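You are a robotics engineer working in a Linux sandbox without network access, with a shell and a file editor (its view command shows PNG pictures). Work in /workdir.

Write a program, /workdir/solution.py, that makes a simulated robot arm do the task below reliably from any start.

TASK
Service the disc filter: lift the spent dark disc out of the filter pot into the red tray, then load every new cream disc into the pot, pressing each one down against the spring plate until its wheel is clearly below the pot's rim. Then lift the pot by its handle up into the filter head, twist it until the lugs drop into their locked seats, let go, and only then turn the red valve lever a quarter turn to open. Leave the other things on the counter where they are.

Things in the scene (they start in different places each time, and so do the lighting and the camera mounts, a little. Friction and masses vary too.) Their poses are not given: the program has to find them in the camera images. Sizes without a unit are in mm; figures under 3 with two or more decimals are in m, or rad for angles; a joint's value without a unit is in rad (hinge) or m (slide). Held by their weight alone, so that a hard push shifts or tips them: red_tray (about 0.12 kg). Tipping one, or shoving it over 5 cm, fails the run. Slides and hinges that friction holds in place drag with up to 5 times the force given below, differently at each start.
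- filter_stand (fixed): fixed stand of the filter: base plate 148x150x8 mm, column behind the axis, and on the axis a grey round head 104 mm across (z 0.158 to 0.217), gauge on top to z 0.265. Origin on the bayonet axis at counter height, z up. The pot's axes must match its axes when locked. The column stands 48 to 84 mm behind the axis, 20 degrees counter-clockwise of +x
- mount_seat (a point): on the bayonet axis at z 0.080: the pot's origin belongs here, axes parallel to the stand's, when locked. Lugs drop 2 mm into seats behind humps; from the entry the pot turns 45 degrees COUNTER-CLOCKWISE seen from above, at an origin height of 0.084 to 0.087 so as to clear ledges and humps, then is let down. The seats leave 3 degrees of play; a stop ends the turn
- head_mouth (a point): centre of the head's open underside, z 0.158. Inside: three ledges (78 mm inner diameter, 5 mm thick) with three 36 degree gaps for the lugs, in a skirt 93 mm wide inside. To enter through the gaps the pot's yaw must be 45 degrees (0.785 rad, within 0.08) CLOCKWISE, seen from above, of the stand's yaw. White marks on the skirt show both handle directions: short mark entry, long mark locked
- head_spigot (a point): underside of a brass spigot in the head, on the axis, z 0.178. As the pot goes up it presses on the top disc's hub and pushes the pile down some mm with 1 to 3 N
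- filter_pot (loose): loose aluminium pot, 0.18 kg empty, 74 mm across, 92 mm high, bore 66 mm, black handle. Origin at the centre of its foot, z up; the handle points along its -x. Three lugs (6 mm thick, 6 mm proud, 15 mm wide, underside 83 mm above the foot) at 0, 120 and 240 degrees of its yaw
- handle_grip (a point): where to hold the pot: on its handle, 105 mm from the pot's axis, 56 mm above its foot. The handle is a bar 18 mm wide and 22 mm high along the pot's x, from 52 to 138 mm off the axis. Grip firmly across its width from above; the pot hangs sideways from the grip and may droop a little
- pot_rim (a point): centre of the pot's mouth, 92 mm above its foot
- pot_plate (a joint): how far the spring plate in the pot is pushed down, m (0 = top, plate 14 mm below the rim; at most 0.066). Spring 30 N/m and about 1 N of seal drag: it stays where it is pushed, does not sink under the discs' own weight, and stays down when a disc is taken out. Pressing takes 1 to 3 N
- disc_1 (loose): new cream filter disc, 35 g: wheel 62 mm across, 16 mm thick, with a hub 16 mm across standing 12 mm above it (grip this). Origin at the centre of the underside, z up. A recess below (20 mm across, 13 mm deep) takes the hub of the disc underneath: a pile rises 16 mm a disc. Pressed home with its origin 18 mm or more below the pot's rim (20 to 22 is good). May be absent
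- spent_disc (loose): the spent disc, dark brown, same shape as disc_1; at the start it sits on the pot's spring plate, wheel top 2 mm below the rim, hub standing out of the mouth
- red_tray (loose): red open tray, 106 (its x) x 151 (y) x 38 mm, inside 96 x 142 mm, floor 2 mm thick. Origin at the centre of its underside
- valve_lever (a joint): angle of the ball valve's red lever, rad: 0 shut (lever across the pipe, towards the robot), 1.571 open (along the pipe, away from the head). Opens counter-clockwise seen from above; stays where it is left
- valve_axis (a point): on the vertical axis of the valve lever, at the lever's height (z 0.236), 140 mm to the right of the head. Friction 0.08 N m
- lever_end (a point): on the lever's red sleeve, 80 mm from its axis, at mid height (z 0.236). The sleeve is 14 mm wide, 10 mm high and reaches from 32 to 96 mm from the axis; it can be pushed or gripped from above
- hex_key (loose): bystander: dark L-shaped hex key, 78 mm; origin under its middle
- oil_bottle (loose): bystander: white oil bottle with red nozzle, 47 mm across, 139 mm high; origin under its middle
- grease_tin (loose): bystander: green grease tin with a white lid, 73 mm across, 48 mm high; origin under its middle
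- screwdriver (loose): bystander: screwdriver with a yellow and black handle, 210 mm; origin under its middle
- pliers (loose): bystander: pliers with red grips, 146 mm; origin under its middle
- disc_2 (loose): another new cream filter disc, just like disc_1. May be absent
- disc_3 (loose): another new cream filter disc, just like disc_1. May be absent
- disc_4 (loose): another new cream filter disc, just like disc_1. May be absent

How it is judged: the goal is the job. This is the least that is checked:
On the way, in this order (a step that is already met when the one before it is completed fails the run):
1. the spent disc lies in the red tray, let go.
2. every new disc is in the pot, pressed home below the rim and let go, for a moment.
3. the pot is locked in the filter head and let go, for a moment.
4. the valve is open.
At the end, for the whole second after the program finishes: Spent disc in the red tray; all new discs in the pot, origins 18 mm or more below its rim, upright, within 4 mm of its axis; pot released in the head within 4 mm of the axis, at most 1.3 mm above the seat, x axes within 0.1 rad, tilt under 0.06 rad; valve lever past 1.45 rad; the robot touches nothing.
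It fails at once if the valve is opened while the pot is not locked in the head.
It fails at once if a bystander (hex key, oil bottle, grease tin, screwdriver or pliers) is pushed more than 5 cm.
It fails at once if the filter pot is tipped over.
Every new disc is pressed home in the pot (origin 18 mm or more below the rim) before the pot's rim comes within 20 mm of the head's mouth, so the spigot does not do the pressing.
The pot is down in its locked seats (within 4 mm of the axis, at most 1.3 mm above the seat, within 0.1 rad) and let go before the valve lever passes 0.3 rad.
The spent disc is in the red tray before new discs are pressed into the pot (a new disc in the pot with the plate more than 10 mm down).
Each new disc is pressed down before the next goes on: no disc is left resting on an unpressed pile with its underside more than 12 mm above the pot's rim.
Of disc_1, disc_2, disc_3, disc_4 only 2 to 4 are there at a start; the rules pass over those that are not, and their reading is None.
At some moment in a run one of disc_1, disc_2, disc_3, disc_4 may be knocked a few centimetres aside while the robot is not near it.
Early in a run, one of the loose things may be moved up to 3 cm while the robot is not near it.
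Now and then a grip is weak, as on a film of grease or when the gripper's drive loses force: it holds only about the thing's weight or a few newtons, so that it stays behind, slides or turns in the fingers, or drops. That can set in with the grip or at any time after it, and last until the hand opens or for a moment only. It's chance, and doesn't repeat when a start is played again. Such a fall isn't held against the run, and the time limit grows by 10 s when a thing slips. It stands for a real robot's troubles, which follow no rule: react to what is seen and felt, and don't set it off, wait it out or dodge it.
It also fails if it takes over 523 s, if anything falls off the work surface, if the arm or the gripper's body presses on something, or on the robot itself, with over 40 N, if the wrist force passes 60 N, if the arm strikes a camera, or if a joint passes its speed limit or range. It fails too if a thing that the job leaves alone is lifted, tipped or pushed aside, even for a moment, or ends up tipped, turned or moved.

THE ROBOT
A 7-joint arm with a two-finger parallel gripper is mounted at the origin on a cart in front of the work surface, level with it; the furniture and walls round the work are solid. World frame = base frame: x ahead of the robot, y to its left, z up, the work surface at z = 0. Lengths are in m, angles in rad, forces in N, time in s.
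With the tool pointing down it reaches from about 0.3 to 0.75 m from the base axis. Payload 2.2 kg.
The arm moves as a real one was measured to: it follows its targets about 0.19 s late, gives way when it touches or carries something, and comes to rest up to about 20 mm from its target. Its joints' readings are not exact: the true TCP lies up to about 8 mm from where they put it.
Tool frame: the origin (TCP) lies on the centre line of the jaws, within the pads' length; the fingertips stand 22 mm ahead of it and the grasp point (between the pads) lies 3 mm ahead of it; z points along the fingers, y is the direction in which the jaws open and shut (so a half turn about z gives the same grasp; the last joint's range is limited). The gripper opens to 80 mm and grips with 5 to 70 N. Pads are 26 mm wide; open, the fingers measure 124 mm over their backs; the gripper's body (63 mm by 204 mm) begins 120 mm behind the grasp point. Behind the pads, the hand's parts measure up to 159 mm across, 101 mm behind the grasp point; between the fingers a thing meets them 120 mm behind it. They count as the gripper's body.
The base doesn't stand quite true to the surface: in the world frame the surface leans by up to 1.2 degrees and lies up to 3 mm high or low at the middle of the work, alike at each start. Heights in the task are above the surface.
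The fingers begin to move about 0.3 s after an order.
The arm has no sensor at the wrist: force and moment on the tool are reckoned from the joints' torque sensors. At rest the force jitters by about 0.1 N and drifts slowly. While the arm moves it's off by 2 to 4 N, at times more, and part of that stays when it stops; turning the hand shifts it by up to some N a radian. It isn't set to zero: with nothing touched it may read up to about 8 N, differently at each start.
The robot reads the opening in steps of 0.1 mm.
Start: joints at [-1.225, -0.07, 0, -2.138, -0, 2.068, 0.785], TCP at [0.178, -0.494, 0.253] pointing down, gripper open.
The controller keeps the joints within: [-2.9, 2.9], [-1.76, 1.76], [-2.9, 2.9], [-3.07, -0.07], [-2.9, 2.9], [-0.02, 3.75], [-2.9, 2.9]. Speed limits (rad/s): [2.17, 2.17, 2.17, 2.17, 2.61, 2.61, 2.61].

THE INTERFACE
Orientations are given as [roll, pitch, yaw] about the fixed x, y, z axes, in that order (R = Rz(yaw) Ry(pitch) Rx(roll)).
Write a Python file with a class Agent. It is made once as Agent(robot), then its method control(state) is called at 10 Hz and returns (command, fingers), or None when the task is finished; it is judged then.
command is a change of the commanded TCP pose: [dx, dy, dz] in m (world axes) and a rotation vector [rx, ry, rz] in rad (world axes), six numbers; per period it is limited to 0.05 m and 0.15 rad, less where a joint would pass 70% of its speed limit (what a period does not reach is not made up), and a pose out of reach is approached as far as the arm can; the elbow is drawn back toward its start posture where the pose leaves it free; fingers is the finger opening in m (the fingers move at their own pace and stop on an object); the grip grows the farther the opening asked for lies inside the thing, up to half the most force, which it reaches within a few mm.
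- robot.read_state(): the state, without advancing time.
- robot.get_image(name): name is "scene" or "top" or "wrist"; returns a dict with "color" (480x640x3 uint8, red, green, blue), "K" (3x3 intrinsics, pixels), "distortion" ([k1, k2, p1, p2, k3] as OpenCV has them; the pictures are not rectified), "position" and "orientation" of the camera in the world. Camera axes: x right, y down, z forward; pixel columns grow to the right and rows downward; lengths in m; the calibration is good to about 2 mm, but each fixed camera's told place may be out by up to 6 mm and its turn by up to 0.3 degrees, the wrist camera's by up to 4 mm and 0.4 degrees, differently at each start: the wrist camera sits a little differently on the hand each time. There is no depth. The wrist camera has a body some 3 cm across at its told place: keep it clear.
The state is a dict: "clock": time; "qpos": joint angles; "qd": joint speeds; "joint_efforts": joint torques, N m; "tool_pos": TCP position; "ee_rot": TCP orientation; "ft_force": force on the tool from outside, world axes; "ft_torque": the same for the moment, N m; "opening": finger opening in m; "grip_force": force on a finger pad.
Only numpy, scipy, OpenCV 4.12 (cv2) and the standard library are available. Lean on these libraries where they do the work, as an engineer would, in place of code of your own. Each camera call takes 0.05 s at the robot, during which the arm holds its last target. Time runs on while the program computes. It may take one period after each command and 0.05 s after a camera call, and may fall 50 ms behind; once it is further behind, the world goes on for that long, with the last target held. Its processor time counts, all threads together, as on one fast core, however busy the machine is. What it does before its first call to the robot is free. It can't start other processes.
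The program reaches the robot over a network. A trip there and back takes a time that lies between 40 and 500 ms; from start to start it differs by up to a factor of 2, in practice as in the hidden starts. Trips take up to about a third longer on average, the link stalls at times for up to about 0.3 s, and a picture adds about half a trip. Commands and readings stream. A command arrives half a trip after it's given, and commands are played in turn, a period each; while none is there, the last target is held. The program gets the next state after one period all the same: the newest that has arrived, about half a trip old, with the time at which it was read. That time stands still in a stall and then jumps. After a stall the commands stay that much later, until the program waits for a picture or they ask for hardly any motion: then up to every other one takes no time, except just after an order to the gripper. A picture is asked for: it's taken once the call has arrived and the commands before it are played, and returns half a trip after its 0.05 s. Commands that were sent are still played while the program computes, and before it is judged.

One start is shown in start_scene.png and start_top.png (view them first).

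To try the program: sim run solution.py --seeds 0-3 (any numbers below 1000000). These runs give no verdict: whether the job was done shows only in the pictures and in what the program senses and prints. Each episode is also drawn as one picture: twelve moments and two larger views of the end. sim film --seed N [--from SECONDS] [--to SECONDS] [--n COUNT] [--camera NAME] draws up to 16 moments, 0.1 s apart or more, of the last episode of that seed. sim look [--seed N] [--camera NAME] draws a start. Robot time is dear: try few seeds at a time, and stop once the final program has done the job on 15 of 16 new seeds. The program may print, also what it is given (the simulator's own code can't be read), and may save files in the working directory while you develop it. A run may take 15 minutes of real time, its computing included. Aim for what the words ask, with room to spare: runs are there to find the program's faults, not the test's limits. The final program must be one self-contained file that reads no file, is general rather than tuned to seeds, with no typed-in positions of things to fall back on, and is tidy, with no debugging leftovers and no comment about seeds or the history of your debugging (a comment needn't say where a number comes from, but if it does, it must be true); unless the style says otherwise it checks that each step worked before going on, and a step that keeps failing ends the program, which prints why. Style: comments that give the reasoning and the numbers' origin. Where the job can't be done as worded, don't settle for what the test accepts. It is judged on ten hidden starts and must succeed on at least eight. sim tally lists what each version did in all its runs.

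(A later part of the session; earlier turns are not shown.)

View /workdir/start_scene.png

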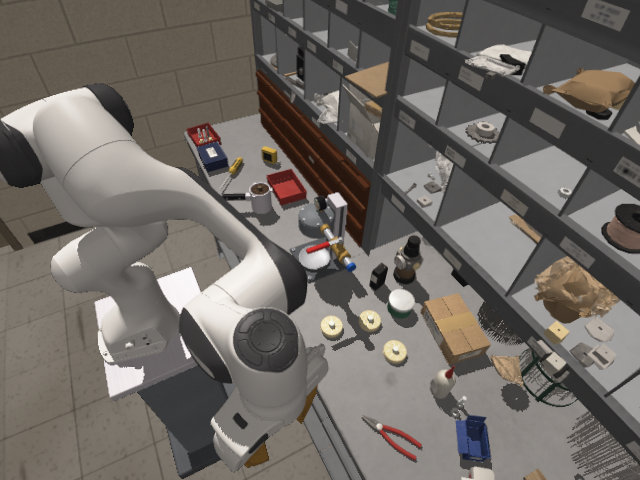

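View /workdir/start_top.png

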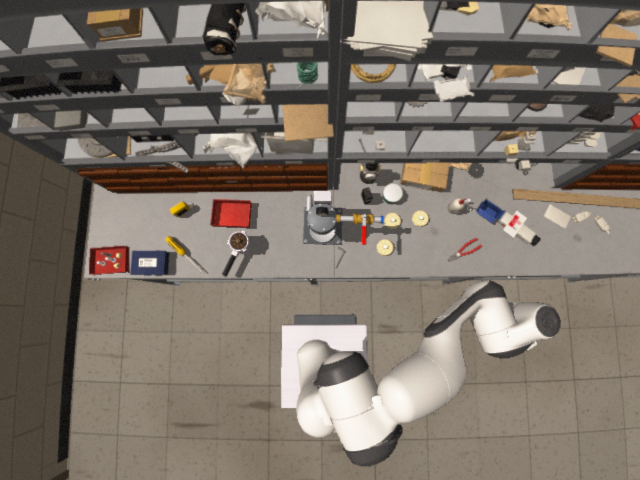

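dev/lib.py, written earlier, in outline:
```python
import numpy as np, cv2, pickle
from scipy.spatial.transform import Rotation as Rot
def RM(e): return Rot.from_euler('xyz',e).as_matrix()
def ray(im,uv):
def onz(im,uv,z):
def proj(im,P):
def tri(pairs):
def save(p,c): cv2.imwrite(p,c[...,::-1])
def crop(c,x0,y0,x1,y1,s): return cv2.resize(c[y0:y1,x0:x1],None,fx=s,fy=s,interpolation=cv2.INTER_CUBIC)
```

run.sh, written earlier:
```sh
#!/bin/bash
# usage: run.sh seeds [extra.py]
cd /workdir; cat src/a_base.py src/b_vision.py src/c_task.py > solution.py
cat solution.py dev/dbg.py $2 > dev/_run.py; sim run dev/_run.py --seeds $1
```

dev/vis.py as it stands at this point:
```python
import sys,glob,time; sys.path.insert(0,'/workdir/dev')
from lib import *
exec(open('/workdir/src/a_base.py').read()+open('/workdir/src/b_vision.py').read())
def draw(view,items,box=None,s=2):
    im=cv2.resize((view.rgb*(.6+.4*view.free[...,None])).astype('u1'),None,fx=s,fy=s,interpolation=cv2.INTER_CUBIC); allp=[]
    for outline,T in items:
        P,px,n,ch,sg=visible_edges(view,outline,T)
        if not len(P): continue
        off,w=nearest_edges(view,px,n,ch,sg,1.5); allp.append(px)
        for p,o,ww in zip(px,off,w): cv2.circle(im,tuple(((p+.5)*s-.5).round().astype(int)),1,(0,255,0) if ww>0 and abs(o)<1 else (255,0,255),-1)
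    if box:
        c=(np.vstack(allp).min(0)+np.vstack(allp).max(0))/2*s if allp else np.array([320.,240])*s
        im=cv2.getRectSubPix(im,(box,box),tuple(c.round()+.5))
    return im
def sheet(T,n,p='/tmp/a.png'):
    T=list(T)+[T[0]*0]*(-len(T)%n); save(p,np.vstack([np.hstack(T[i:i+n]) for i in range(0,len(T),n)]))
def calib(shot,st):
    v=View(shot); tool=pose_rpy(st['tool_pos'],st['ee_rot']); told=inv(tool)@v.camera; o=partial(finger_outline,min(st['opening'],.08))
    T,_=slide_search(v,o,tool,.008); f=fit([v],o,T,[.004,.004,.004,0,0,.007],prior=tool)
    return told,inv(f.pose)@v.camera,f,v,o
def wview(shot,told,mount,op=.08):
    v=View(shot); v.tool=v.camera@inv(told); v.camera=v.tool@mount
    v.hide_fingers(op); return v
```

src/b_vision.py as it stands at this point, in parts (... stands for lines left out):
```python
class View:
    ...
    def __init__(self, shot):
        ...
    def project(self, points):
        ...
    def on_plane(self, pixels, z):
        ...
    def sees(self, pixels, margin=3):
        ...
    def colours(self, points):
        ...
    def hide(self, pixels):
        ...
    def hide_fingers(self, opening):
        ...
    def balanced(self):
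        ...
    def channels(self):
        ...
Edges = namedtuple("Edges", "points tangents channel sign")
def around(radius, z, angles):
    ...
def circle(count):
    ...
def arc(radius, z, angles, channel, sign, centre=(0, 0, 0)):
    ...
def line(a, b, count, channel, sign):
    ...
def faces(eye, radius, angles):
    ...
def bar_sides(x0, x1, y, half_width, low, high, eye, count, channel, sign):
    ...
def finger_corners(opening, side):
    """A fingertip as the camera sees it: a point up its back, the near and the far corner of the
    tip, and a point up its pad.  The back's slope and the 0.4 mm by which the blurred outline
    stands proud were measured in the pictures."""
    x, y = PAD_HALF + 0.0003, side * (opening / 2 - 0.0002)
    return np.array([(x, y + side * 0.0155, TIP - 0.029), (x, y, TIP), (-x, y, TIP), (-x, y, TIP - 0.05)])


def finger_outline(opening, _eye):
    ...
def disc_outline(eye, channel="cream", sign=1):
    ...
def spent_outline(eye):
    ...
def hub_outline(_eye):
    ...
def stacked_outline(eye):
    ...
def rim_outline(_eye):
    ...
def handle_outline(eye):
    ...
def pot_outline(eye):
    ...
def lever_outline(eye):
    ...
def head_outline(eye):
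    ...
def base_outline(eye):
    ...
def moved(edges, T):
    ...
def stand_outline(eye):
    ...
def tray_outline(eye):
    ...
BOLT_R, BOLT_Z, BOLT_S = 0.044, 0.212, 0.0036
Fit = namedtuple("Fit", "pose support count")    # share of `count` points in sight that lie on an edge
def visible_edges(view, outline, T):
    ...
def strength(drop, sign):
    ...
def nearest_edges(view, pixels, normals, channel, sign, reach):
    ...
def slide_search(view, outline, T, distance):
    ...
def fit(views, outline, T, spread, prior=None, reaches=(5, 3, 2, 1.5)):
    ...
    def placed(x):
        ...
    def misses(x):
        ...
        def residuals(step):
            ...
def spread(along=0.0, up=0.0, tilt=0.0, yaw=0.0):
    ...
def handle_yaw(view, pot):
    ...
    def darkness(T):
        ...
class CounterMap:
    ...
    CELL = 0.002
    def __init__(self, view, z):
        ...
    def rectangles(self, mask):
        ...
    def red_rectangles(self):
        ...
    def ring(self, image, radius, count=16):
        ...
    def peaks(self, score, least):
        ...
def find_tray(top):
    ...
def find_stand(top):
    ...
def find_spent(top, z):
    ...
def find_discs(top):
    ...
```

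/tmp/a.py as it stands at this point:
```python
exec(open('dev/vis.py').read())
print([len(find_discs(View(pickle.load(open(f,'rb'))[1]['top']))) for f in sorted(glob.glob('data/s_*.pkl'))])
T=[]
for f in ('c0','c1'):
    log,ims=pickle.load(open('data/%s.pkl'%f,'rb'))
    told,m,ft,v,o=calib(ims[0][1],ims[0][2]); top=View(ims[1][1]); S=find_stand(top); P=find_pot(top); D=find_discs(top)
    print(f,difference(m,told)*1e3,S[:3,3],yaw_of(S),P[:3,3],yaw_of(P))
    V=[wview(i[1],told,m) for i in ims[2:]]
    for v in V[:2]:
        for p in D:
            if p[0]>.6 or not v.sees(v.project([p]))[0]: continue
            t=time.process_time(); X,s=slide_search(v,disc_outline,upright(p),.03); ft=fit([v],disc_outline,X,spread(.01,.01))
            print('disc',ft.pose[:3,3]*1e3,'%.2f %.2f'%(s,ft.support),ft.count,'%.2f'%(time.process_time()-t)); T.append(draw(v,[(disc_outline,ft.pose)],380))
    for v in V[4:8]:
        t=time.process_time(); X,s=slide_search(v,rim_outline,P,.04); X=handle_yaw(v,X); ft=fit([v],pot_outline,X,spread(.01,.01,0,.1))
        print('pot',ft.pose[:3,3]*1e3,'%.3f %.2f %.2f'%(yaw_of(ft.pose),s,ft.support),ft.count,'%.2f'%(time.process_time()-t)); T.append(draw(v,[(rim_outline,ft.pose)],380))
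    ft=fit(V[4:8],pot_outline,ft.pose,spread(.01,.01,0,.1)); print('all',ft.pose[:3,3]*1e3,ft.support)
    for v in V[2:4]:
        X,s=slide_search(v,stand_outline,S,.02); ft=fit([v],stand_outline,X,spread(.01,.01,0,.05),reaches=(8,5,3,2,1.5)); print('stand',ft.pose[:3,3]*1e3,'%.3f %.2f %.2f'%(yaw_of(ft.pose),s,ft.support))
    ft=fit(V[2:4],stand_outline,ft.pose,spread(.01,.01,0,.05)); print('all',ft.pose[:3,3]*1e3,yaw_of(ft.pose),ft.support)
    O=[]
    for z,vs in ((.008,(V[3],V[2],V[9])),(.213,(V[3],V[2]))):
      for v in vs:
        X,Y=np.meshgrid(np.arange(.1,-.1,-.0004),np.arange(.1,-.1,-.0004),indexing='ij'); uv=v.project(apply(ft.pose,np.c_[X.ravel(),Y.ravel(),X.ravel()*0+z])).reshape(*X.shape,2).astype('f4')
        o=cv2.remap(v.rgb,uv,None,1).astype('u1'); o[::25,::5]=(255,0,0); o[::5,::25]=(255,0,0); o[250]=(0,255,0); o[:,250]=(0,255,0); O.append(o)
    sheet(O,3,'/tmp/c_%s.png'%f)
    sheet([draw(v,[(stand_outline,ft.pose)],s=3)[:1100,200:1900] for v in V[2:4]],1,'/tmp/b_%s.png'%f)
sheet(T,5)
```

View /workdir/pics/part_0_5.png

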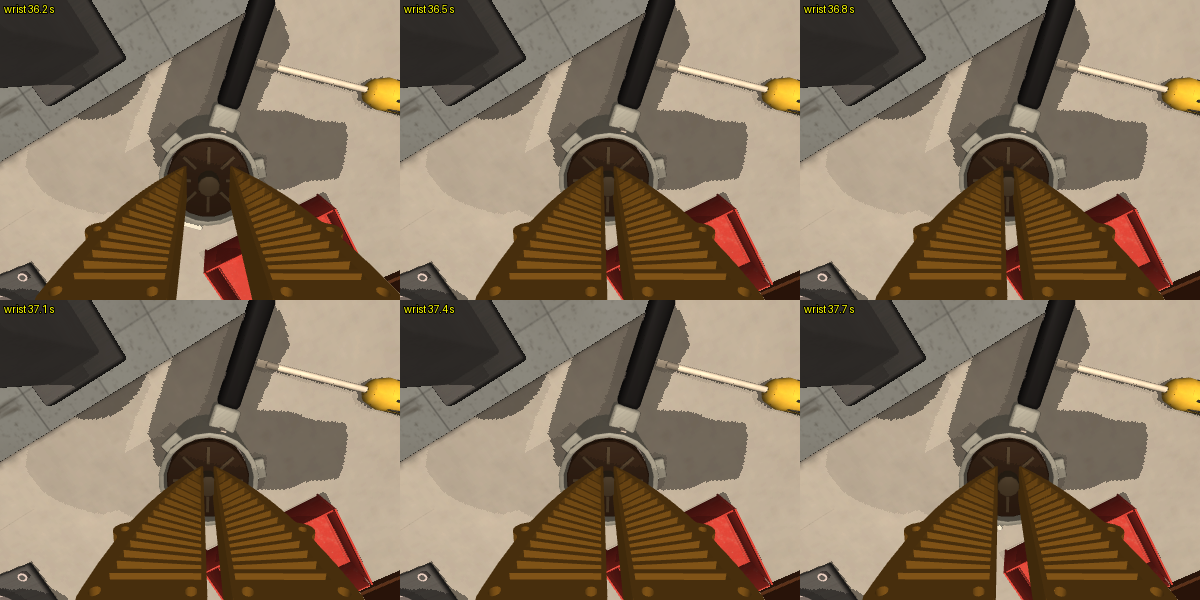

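```bash
cd /workdir; cat > dev/touch.py <<'E'
def _job(s):
    def touch(name,p,yaw,lean=0):
        s.fingers=0.0
        H=shift(*p)@hand_down(yaw,lean); H=raised(H,p[2]-lowest_tip(H))
        if np.linalg.norm(s.arm.reference[:2,3]-p[:2])>.15: yield from s.travel(raised(H,.03))
        else: yield from s.move(raised(s.arm.reference,.03),raised(H,.035),speed=.15)
        yield from s.move(raised(H,.008),speed=.05); yield from s.settle(.001); s.axes=np.array([1,1,0,1,1,1]); f0=s.arm.state['ft_force']
        yield from s.move(raised(H,-.010),speed=.01); yield from s.hold(10)
        print(name,(p*1e3).round(1),'touch %.1f'%(lowest_tip(s.arm.tool)*1e3),'diff %.1f'%((lowest_tip(s.arm.tool)-p[2])*1e3),(s.arm.state['ft_force']-f0).round(1))
        s.relax(); yield from s.move(raised(H,.02),speed=.05)
    yield from s.survey(0)
    for T in (s.stand@turn(-.785)@shift(-.09,0,.23)@hand_down(0,.4),s.stand@turn(-.785)@shift(-.09,0,.112)@hand_down(0,.4),s.stand@turn(-.785)@shift(-.16,0,.112)@hand_down(0,.4)):
        yield from s.move(T); yield from s.hold(4); yield from s.look()
    yield from s.travel(s.over_pot(1.2,.07)); V=[(yield from s.look())]
    yield from s.move(s.over_pot(1.2)); V.append((yield from s.look())); s.measure_pot(V)
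    for a in (1.2+1.57,1.2-1.57): yield from touch('rim',apply(shift(*s.pot[:3,3])@turn(a),(0.035,0,RIM)),1.2)
    yield from touch('table',s.pot[:3,3]+(0,-.11,0),1.2)
    yield from touch('plate',apply(s.stand,(-.075,.06,0)),0,.4)
    P=s.discs_on_counter()
    for p in (min(P,key=lambda p:p[0]),max(P,key=lambda p:p[0]-p[1])):
        s.fingers=.04; yield from s.travel(hub_grasp(upright(p),-.7,0)@shift(z=-.09)); v=yield from s.look()
        d=s.measure('d',[v],disc_outline,upright(p),spread(.01,.006),search=.03)
        yield from touch('wheel',apply(d@turn(-.7),(0,.019,WHEEL_H)),-.7)
        yield from s.look()
Agent.job=_job
E
dev/run.sh 5-6 dev/touch.py
```

```text
seed 5: stopped at 64.83 s: the force at the wrist passed 60 N (64.83 s, 0.56 s of it while the program computed)
  peaks (forces smoothed over 0.04 s; joint_speed as a share of its limit): {'wrist_N': 60.12, 'joint_speed': 0.7}
  printed:
    rim [394.6 368.3  94.9] touch 98.0 diff 3.2 [-2.2 -2.5  7.2]
    rim [459.9 342.9  94.9] touch 97.5 diff 2.6 [-0.9 -1.   8.7]
    table [427.2 245.6   2.9] touch 5.3 diff 2.5 [-2.2 -2.5  9.9]
    plate [428.2  90.2  -1.6] touch 0.5 diff 2.1 [-6.6 -3.9 15.3]
seed 6: ran (94.86 s, 0.52 s of it while the program computed)
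  peaks (forces smoothed over 0.04 s; joint_speed as a share of its limit): {'wrist_N': 34.91, 'joint_speed': 0.72}
  printed:
    rim [422.2 297.8  94. ] touch 97.2 diff 3.2 [-2.3 -1.2  8.8]
    rim [487.4 272.5  94. ] touch 96.9 diff 2.9 [-1.8 -1.3  6.7]
    table [454.8 175.1   2. ] touch 4.8 diff 2.8 [-3.3 -1.2 11.5]
    plate [465.1 111.1  -1.6] touch 2.8 diff 4.4 [-6.6  0.7 11.6]
    wheel [ 430.6 -247.9   19.2] touch 3.1 diff -16.1 [-3.5  2.7  9.8]
    wheel [ 580.  -310.9   19.1] touch 3.0 diff -16.1 [-5.9  2.5 10. ]
    r_234626
seed 5 drawn, picture: /workdir/pics/film_26_5.png
seed 6 drawn, picture: /workdir/pics/film_26_6.png
2 run
```

```bash
cd /workdir; cat > /tmp/a.py <<'E'
import sys; sys.path.insert(0,'dev')
from lib import *
L=pickle.load(open('data/r_234626.pkl','rb'))
for k,(st,T,b,f,name,c) in enumerate(L['log']):
    if (abs(st['qd'])/[2.17,2.17,2.17,2.17,2.61,2.61,2.61]).max()>.5 or abs(c[:3]).max()>.04 or np.linalg.norm(c[3:])>.13: print('%.1f'%st['clock'],T[:3,3].round(3),c.round(3),st['qd'].round(1),st['qpos'].round(2))
E
python3 /tmp/a.py; python3 dev/show.py 234626 log 55 80 8; python3 dev/show.py 234626 views 0 30
```

View /tmp/a.png

```text
7.4 [0.477 0.115 0.228] [ 0.005  0.006  0.002  0.006  0.001 -0.013] [-0.1  0.2  0.7  0.  -0.1  0.2  1.4] [-0.3  -0.72  0.37 -2.68  0.2   2.39  0.93]
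7.5 [0.477 0.115 0.228] [-0.001  0.003 -0.     0.009 -0.001  0.006] [-0.2  0.2  0.8  0.  -0.2  0.2  1.5] [-0.32 -0.69  0.46 -2.68  0.18  2.41  1.09]
7.6 [0.477 0.115 0.228] [-0.002 -0.001 -0.003  0.001 -0.002  0.001] [-0.3  0.3  0.9  0.1 -0.2  0.1  1.6] [-0.34 -0.67  0.54 -2.68  0.16  2.42  1.24]
7.7 [0.477 0.115 0.228] [-0.001 -0.001 -0.001 -0.001 -0.001  0.001] [-0.4  0.3  0.9  0.2 -0.3  0.   1.6] [-0.37 -0.65  0.61 -2.66  0.14  2.43  1.36]
7.8 [0.477 0.115 0.228] [-0.     0.    -0.     0.001  0.     0.002] [-0.5  0.4  0.8  0.3 -0.4  0.   1.5] [-0.43 -0.59  0.74 -2.62  0.09  2.43  1.59]
16.6 [0.408 0.228 0.32 ] [ 0.006  0.002 -0.003 -0.013  0.023  0.113] [ 0.3 -0.1 -0.5 -0.1  0.2  0.2 -1.3] [ 0.5  -0.47  0.17 -2.42 -0.23  2.09  1.94]
16.7 [0.411 0.227 0.32 ] [ 0.007  0.002  0.004 -0.014  0.017  0.115] [ 0.3 -0.1 -0.5 -0.1  0.2  0.2 -1.4] [ 0.54 -0.48  0.1  -2.43 -0.21  2.11  1.77]
16.8 [0.415 0.227 0.32 ] [ 0.003 -0.     0.    -0.015  0.013  0.115] [ 0.3 -0.  -0.5 -0.   0.2  0.1 -1.4] [ 0.56 -0.49  0.06 -2.43 -0.19  2.12  1.65]
50.9 [0.463 0.126 0.064] [ 0.001 -0.007 -0.002  0.017 -0.039 -0.13 ] [-0.1 -0.  -0.  -0.1  0.2  0.2  0.2] [ 0.37  0.12 -0.02 -2.47  0.06  2.61 -0.01]
51.7 [0.465 0.111 0.05 ] [ 0.001 -0.002 -0.003 -0.003 -0.001 -0.001] [ 0.  -0.  -0.6 -0.3 -1.   0.6  1.4] [ 0.38  0.07 -0.04 -2.7   0.21  3.03  0.5 ]
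51.8 [0.465 0.111 0.045] [ 0.001 -0.002 -0.004 -0.001 -0.    -0.   ] [ 0.3  0.  -0.9 -0.2 -1.6  0.4  1.7] [ 0.39  0.07 -0.1  -2.72  0.1   3.07  0.63]
51.9 [0.465 0.111 0.041] [-0.     0.    -0.004  0.001  0.     0.002] [ 0.6 -0.  -1.  -0.1 -1.7  0.2  1.8] [ 0.45  0.07 -0.22 -2.73 -0.11  3.11  0.85]
52.0 [0.465 0.111 0.037] [-0.     0.    -0.004  0.001  0.001  0.001] [ 0.7 -0.  -1.  -0.  -1.7  0.2  1.8] [ 0.51  0.07 -0.31 -2.73 -0.25  3.12  1.  ]
62.1 [0.37  0.111 0.26 ] [-0.009  0.     0.023  0.001  0.001  0.   ] [ 1.1 -0.1 -1.3 -0.  -0.9 -0.1  0.7] [ 1.07  0.14 -0.77 -2.74  0.06  3.18  0.92]
62.3 [0.356 0.111 0.297] [-0.006 -0.     0.016 -0.001  0.001 -0.   ] [ 0.5 -0.4 -0.7  0.  -1.6 -0.3  1.3] [ 1.22  0.1  -0.96 -2.75 -0.18  3.14  1.11]
62.4 [0.352 0.111 0.309] [ 0.001 -0.     0.014 -0.009 -0.004 -0.001] [ 0.  -0.6 -0.2  0.  -1.8 -0.6  1.4] [ 1.25  0.05 -1.01 -2.74 -0.36  3.09  1.25]
62.5 [0.349 0.111 0.317] [-0.002 -0.001  0.008 -0.003 -0.002 -0.001] [-0.3 -0.9  0.2  0.  -1.6 -0.9  1.2] [ 1.24 -0.02 -1.01 -2.74 -0.52  3.02  1.37]
62.6 [0.348 0.111 0.32 ] [-0.006 -0.001  0.001  0.003  0.001  0.   ] [-0.7 -1.2  0.7 -0.  -0.8 -1.2  0.6] [ 1.18 -0.13 -0.96 -2.74 -0.65  2.9   1.48]
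62.6 [0.349 0.106 0.32 ] [ 0.006 -0.007  0.002 -0.004  0.008  0.   ] [-0.7 -1.2  0.8 -0.  -0.2 -1.2  0.2] [ 1.13 -0.23 -0.89 -2.74 -0.69  2.8   1.51]
62.8 [0.352 0.09  0.32 ] [ 0.003 -0.017  0.     0.002  0.017 -0.029] [-0.5 -1.2  0.7 -0.  -0.  -1.1 -0. ] [ 1.06 -0.38 -0.8  -2.75 -0.7   2.66  1.51]
62.8 [0.357 0.066 0.32 ] [ 0.004 -0.024  0.     0.003  0.026 -0.044] [-0.4 -1.1  0.7 -0.   0.1 -1.  -0. ] [ 1.02 -0.46 -0.74 -2.75 -0.7   2.58  1.51]
80.2 [ 0.571 -0.322  0.205] [-0.     0.    -0.033  0.     0.     0.   ] [ 0.1  0.9  0.1  1.2  0.  -0.3  0.1] [-0.51  0.15 -0.01 -1.81  0.06  1.93  0.84]
80.2 [ 0.571 -0.322  0.176] [-0.    -0.    -0.029  0.001  0.     0.   ] [ 0.1  0.9  0.1  1.2 -0.  -0.3  0.1] [-0.5   0.23 -0.01 -1.7   0.06  1.9   0.85]
 55.2 [465.1 111.1  31.7] e [ 0.5 -1.5 -0.9] [-12   2 102] b [-3.8 -9.3 -5. ] F [-4.5  3.5 -0.6] 0.4 0 settle/follow
 56.0 [465.1 111.1  31.2] e [ 0.4 -0.5 -0.2] [ -3   1 102] b [-3.9 -9.2 -4.5] F [-5.3  2.6 -0.6] 0.4 0 move/follow
 56.8 [465.1 111.1  24.2] e [ 0.1 -0.5  7.2] [ -4   1 102] b [-4.  -8.8 -4.5] F [-4.9  2.8 -0.3] 0.4 0 move/follow
 57.6 [465.1 111.1  16.6] e [ 0.4  0.1 12.5] [  3  -4 100] b [-4.1 -8.8 -4.5] F [-8.1  2.2  3.5] 0.4 2 move/follow
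 58.4 [465.1 111.1  13.7] e [ 0.7  0.1 14.5] [ 11 -10  93] b [-4.5 -8.8 -4.5] F [-12.2   1.5  11.1] 0.4 6 hold/follow
 59.2 [465.1 111.1  14.6] e [ 0.5 -0.1 13.6] [  5 -13 101] b [-0.  0. -2.] F [-11.5   2.7  10.8] 0.4 6 move/follow
 60.0 [465.1 111.1  41.2] e [  0.8   0.6 -13.5] [  0   0 110] b [-0.   0.  -6.1] F [-13.7  -3.   19.5] 0.5 11 move/follow
 61.7 [401.9 111.1 180.8] e [  65.4    3.9 -136.2] [-24  59 111] b [-0.   0.  -6.1] F [-4.6  3.9 -2.5] 0.4 0 move/follow
 62.6 [348.3 111.1 320. ] e [  88.9   28.9 -230.2] [-24 116 137] b [-0.   0.  -6.1] F [-4.2  4.  -3.2] 39.3 0 move/follow
 63.4 [386.1 -83.1 320. ] e [  3.5 225.3 -68.5] [  19 -121  478] b [-0.   0.  -6.1] F [-5.1  3.3 -1. ] 40.0 0 move/follow
 64.2 [ 421.  -262.   317.9] e [ -6.6 212.3 -60.9] [  23 -148  467] b [-0.   0.  -6.1] F [-5.8  6.2  1.1] 40.0 0 move/follow
 65.0 [ 421. -262.  137.] e [ 31.3  29.2 112.8] [133  -6 112] b [-0.   0.  -6.1] F [-4.   4.1  2.4] 40.0 0 move/follow
 66.6 [ 421.  -262.   152.5] e [ 35.4  27.3 -92.7] [127  11 109] b [-0.   0.  -6.1] F [-6.1  4.4 -0.4] 40.0 0 move/follow
 67.4 [ 430.  -248.7   83.1] e [26.2 13.4 -6.8] [117  16 113] b [-4.7 -4.6 -1.5] F [-3.3  5.7 -0.7] 27.5 0 move/follow
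 68.2 [ 430.6 -247.9   54.6] e [ 28.6  24.3 -28.5] [ 80   9 111] b [-4.7 -4.6 -1.5] F [-6.4  4.  15.6] 0.4 9 move/follow
 69.0 [ 430.6 -247.9   49.2] e [ 30.2  22.4 -23.8] [ 99 -10 101] b [-6.7 -6.6  0.5] F [-15.7   8.   31.3] 0.4 15 settle/follow
 69.8 [ 430.6 -247.9   49.2] e [ 30.   22.5 -23.8] [ 90  -4 109] b [-12.1 -12.    5.9] F [-12.1   8.6  28.6] 0.4 13 settle/follow
 70.6 [ 430.6 -247.9   49.2] e [ 29.6  22.6 -23.6] [ 82   1 111] b [-18.2 -18.2  12.1] F [-5.   8.  20.7] 0.4 10 settle/follow
 71.4 [ 430.6 -247.9   49.2] e [ 29.3  22.1 -23.3] [ 84   0 113] b [-23.4 -23.4  17.3] F [-1.9 10.5 16.1] 0.4 7 settle/follow
 72.2 [ 430.6 -247.9   48.7] e [ 26.6  16.7 -22.5] [ 82   2 114] b [-28.6 -28.6  21.1] F [-0.7 11.1 13.1] 0.4 6 move/follow
 73.0 [ 430.6 -247.9   41.7] e [ 20.8   7.5 -15.6] [ 73   0 112] b [-30.  -30.   21.1] F [-1.5 12.4 14.5] 0.4 7 move/follow
 73.8 [ 430.6 -247.9   34.1] e [20.8  7.4 -8.3] [ 73  -3 114] b [-30.  -30.   21.1] F [-2.7 13.7 20.4] 0.4 10 move/follow
 74.6 [ 430.6 -247.9   31.2] e [20.8  7.3 -5.5] [ 74  -4 116] b [-30.  -30.   21.1] F [-4.  14.3 22. ] 0.4 10 hold/follow
 75.4 [ 430.6 -247.9   32.1] e [20.8  7.4 -6.5] [ 74  -3 113] b [-2.  -1.8  1.4] F [-4.1 13.9 23.3] 0.4 11 move/follow
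 76.2 [ 430.6 -247.9   58.7] e [ 21.3   8.5 -33.5] [ 74  -2 118] b [-6.1 -5.5  4.1] F [-13.    2.8  31.6] 0.5 15 move/follow
 77.9 [ 430.6 -247.9   88.4] e [ 21.9   8.8 -62.4] [ 58   8 106] b [-6.1 -5.5  4.1] F [-9.5  2.2 15.4] 0.5 8 move/follow
 78.7 [ 430.6 -247.9  304.6] e [  23.5   17.  -270.5] [ 67  19 110] b [-6.1 -5.5  4.1] F [-4.2  4.  -1.9] 6.6 0 move/follow
 79.5 [ 554.3 -319.1  320. ] e [-94.6  96.3 -80. ] [ 72   8 116] b [-6.1 -5.5  4.1] F [-4.2  3.1 -0.6] 40.0 0 move/follow
```

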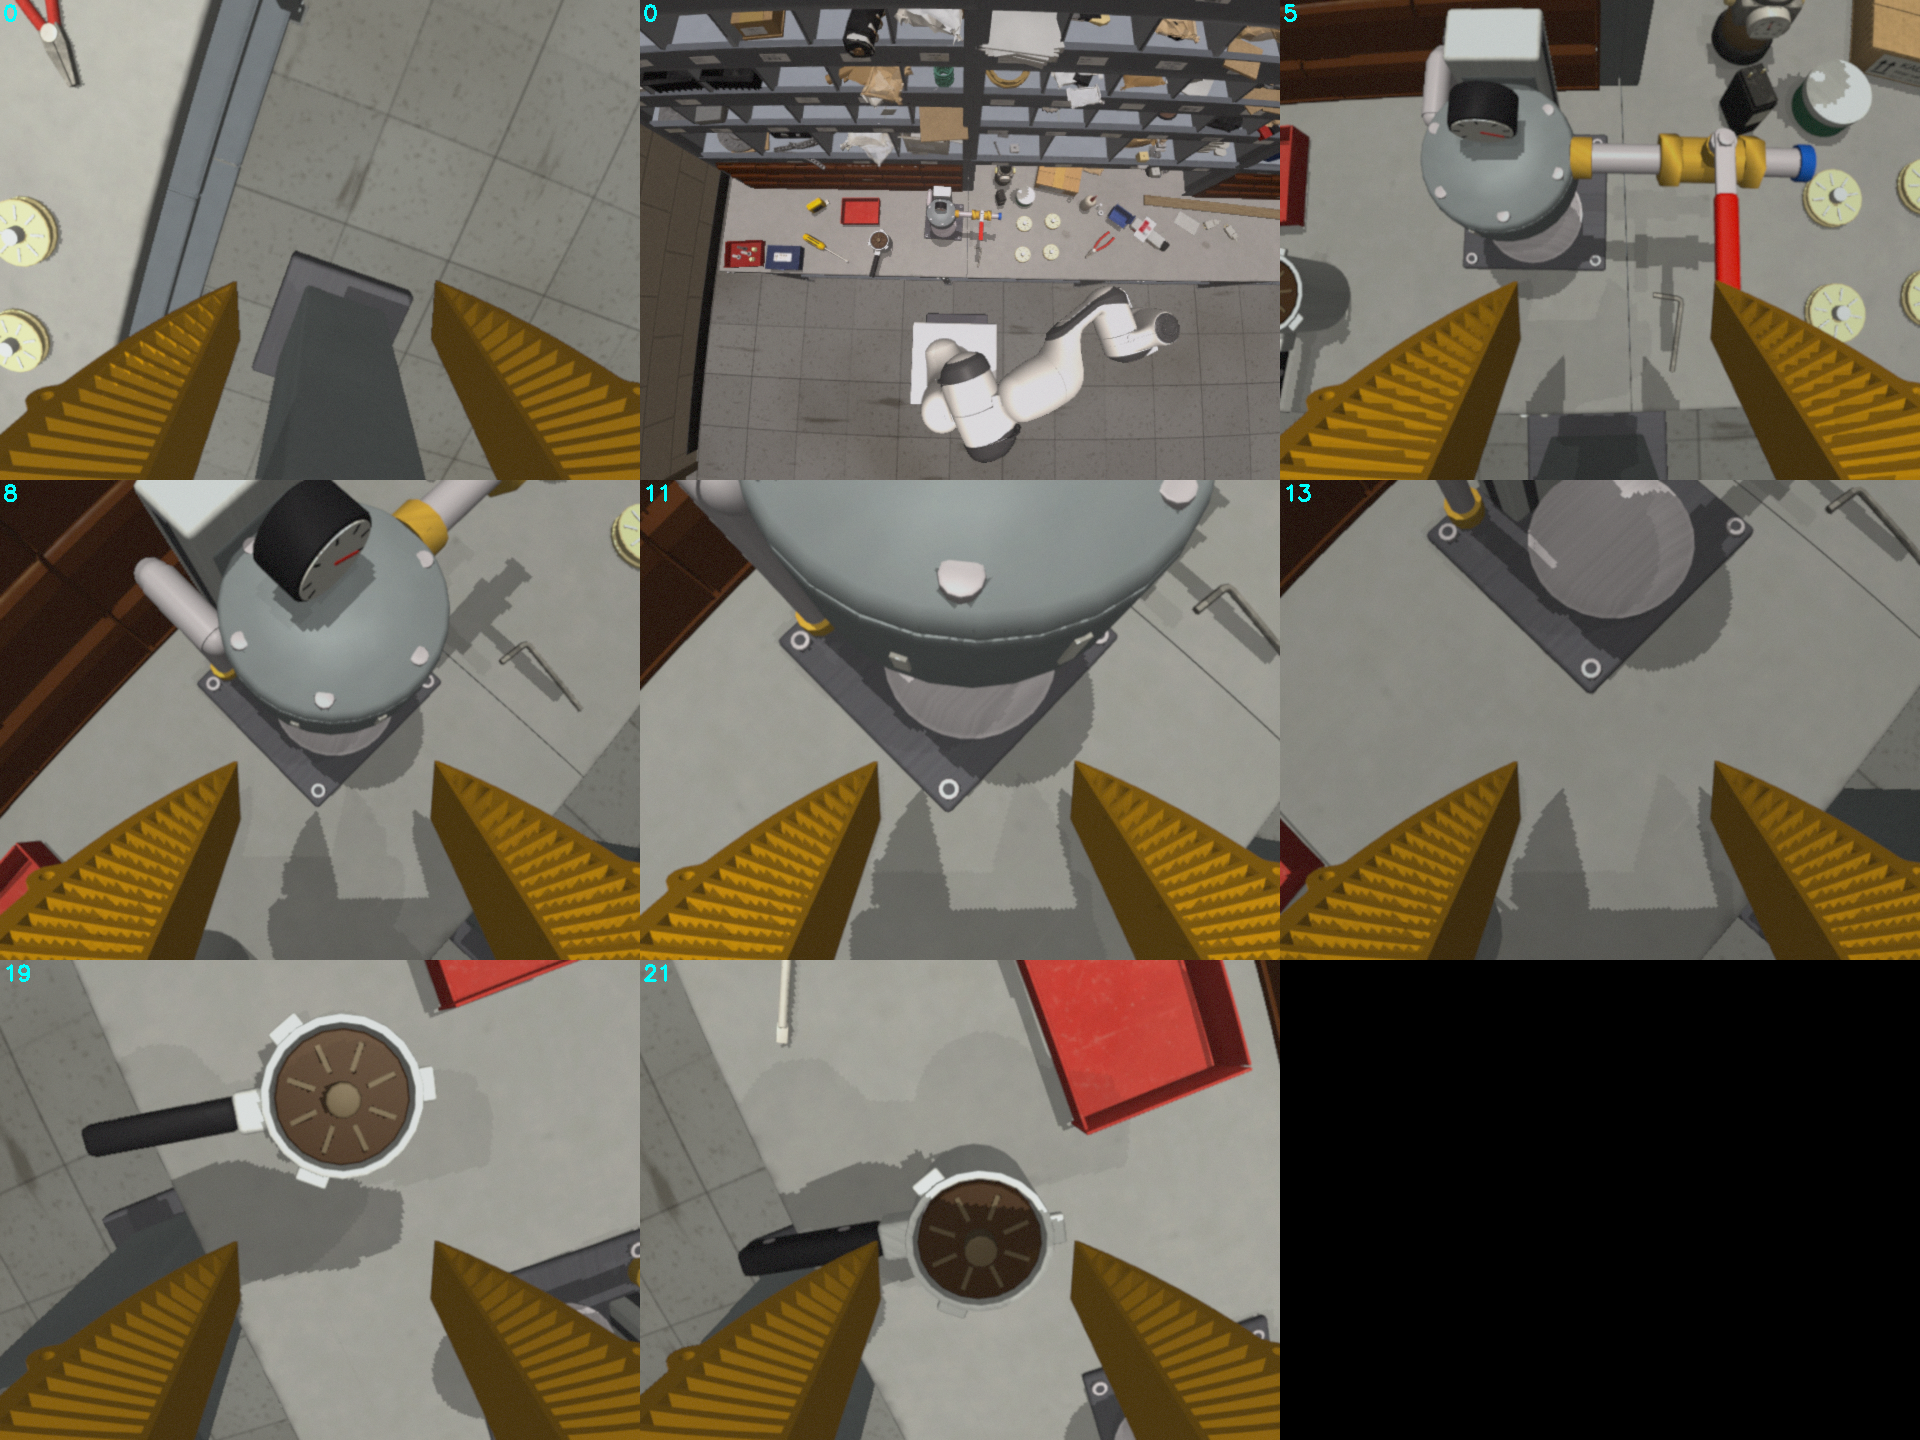

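```bash
cd /workdir; python3 - <<'E'
s=open('src/b_vision.py').read()
s=s.replace('''tip, and a point up its pad.  The back's slope and the 0.4 mm by which the blurred outline
    stands proud were measured in the pictures."""
    x, y = PAD_HALF + 0.0003, side * (opening / 2 - 0.0002)
    return np.array([(x, y + side * 0.0155, TIP - 0.029), (x, y, TIP), (-x, y, TIP), (-x, y, TIP - 0.05)])''','''tip, and a point up its pad.  The back's slope and the few tenths by which the blurred outline
    stands proud were measured in the pictures.  Touching things that the camera had measured
    showed that the visible corners lie 3.5 mm short of where the fingers make contact."""
    x, y, z = PAD_HALF + 0.0003, side * (opening / 2 - 0.0002), TIP - 0.0035
    return np.array([(x, y + side * 0.0155, z - 0.029), (x, y, z), (-x, y, z), (-x, y, z - 0.05)])''')
open('src/b_vision.py','w').write(s)
E
cat > /tmp/a.py <<'E'
exec(open('dev/vis.py').read())
L=pickle.load(open('data/r_234626.pkl','rb')); sh=[v[0] for v in L['views']]
told,m,ft,v,o=calib(sh[0],L['log'][0][0]); print(difference(m,told)*1e3)
V=[wview(s,told,m) for s in sh[2:8]]; S=L['fits'][1][3]
S=fit(V[:1],stand_outline,raised(S,.003),spread(.005,.006,.01,.03)).pose
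pr=lambda n,f: print(n,(f.pose[:3,3]*1e3).round(1),Rot.from_matrix(f.pose[:3,:3]).as_euler('xyz').round(4),(apply(f.pose,(0,0,.16))*1e3).round(1),'%.2f'%f.support,f.count)
T=[]
for i in range(4):
    f=fit([V[i]],stand_outline,S,spread(.005,.006,.01,.03),reaches=(10,6,4,3,2,1.5)); pr(i,f); T.append(draw(V[i],[(stand_outline,f.pose)],s=2)[:760,200:1200])
f=fit(V[:4],stand_outline,S,spread(.005,.006,.01,.03),reaches=(10,6,4,3,2,1.5)); pr('all',f)
f=fit(V[2:3],stand_outline,S,spread(.005,.006,.01,.03),reaches=(10,6,4,3,2,1.5))
for uv in ((258,182),(443,159),(430,172)):
    r=np.array([apply(inv(f.pose),V[2].on_plane([uv],z)[0]) for z in np.arange(.15,.22,.0005)]); k=np.argmin(abs(np.hypot(r[:,0],r[:,1])-.0525)); print(r[k],np.degrees(np.arctan2(r[k,1],r[k,0])))
sheet(T,2)
E
OMP_NUM_THREADS=1 python3 /tmp/a.py
```

View /tmp/a.png

```text
[-1.4628 -1.8853  3.0656 -0.      0.      1.8141]
0 [535.8  47.7   1.8] [-0.0052  0.0017 -0.0458] [536.2  48.5 161.8] 0.76 221
1 [538.3  49.3   2.3] [-0.0015 -0.0009 -0.0418] [538.2  49.5 162.3] 0.62 189
2 [538.4  50.5   2.7] [-0.0002 -0.0009 -0.0409] [538.3  50.5 162.7] 0.55 146
3 [539.7  50.6   3.5] [-0.0052  0.0024 -0.0436] [540.2  51.4 163.5] 0.66 80
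all [538.3  48.4   1.1] [ 0.0001 -0.0089 -0.0437] [536.9  48.5 161.1] 0.41 639
[-0.0216  0.0478  0.1754] 114.25950305416161
[-0.0498  0.0164  0.1864] 161.7575141244717
[-0.0496  0.0172  0.1769] 160.91065069891783
```

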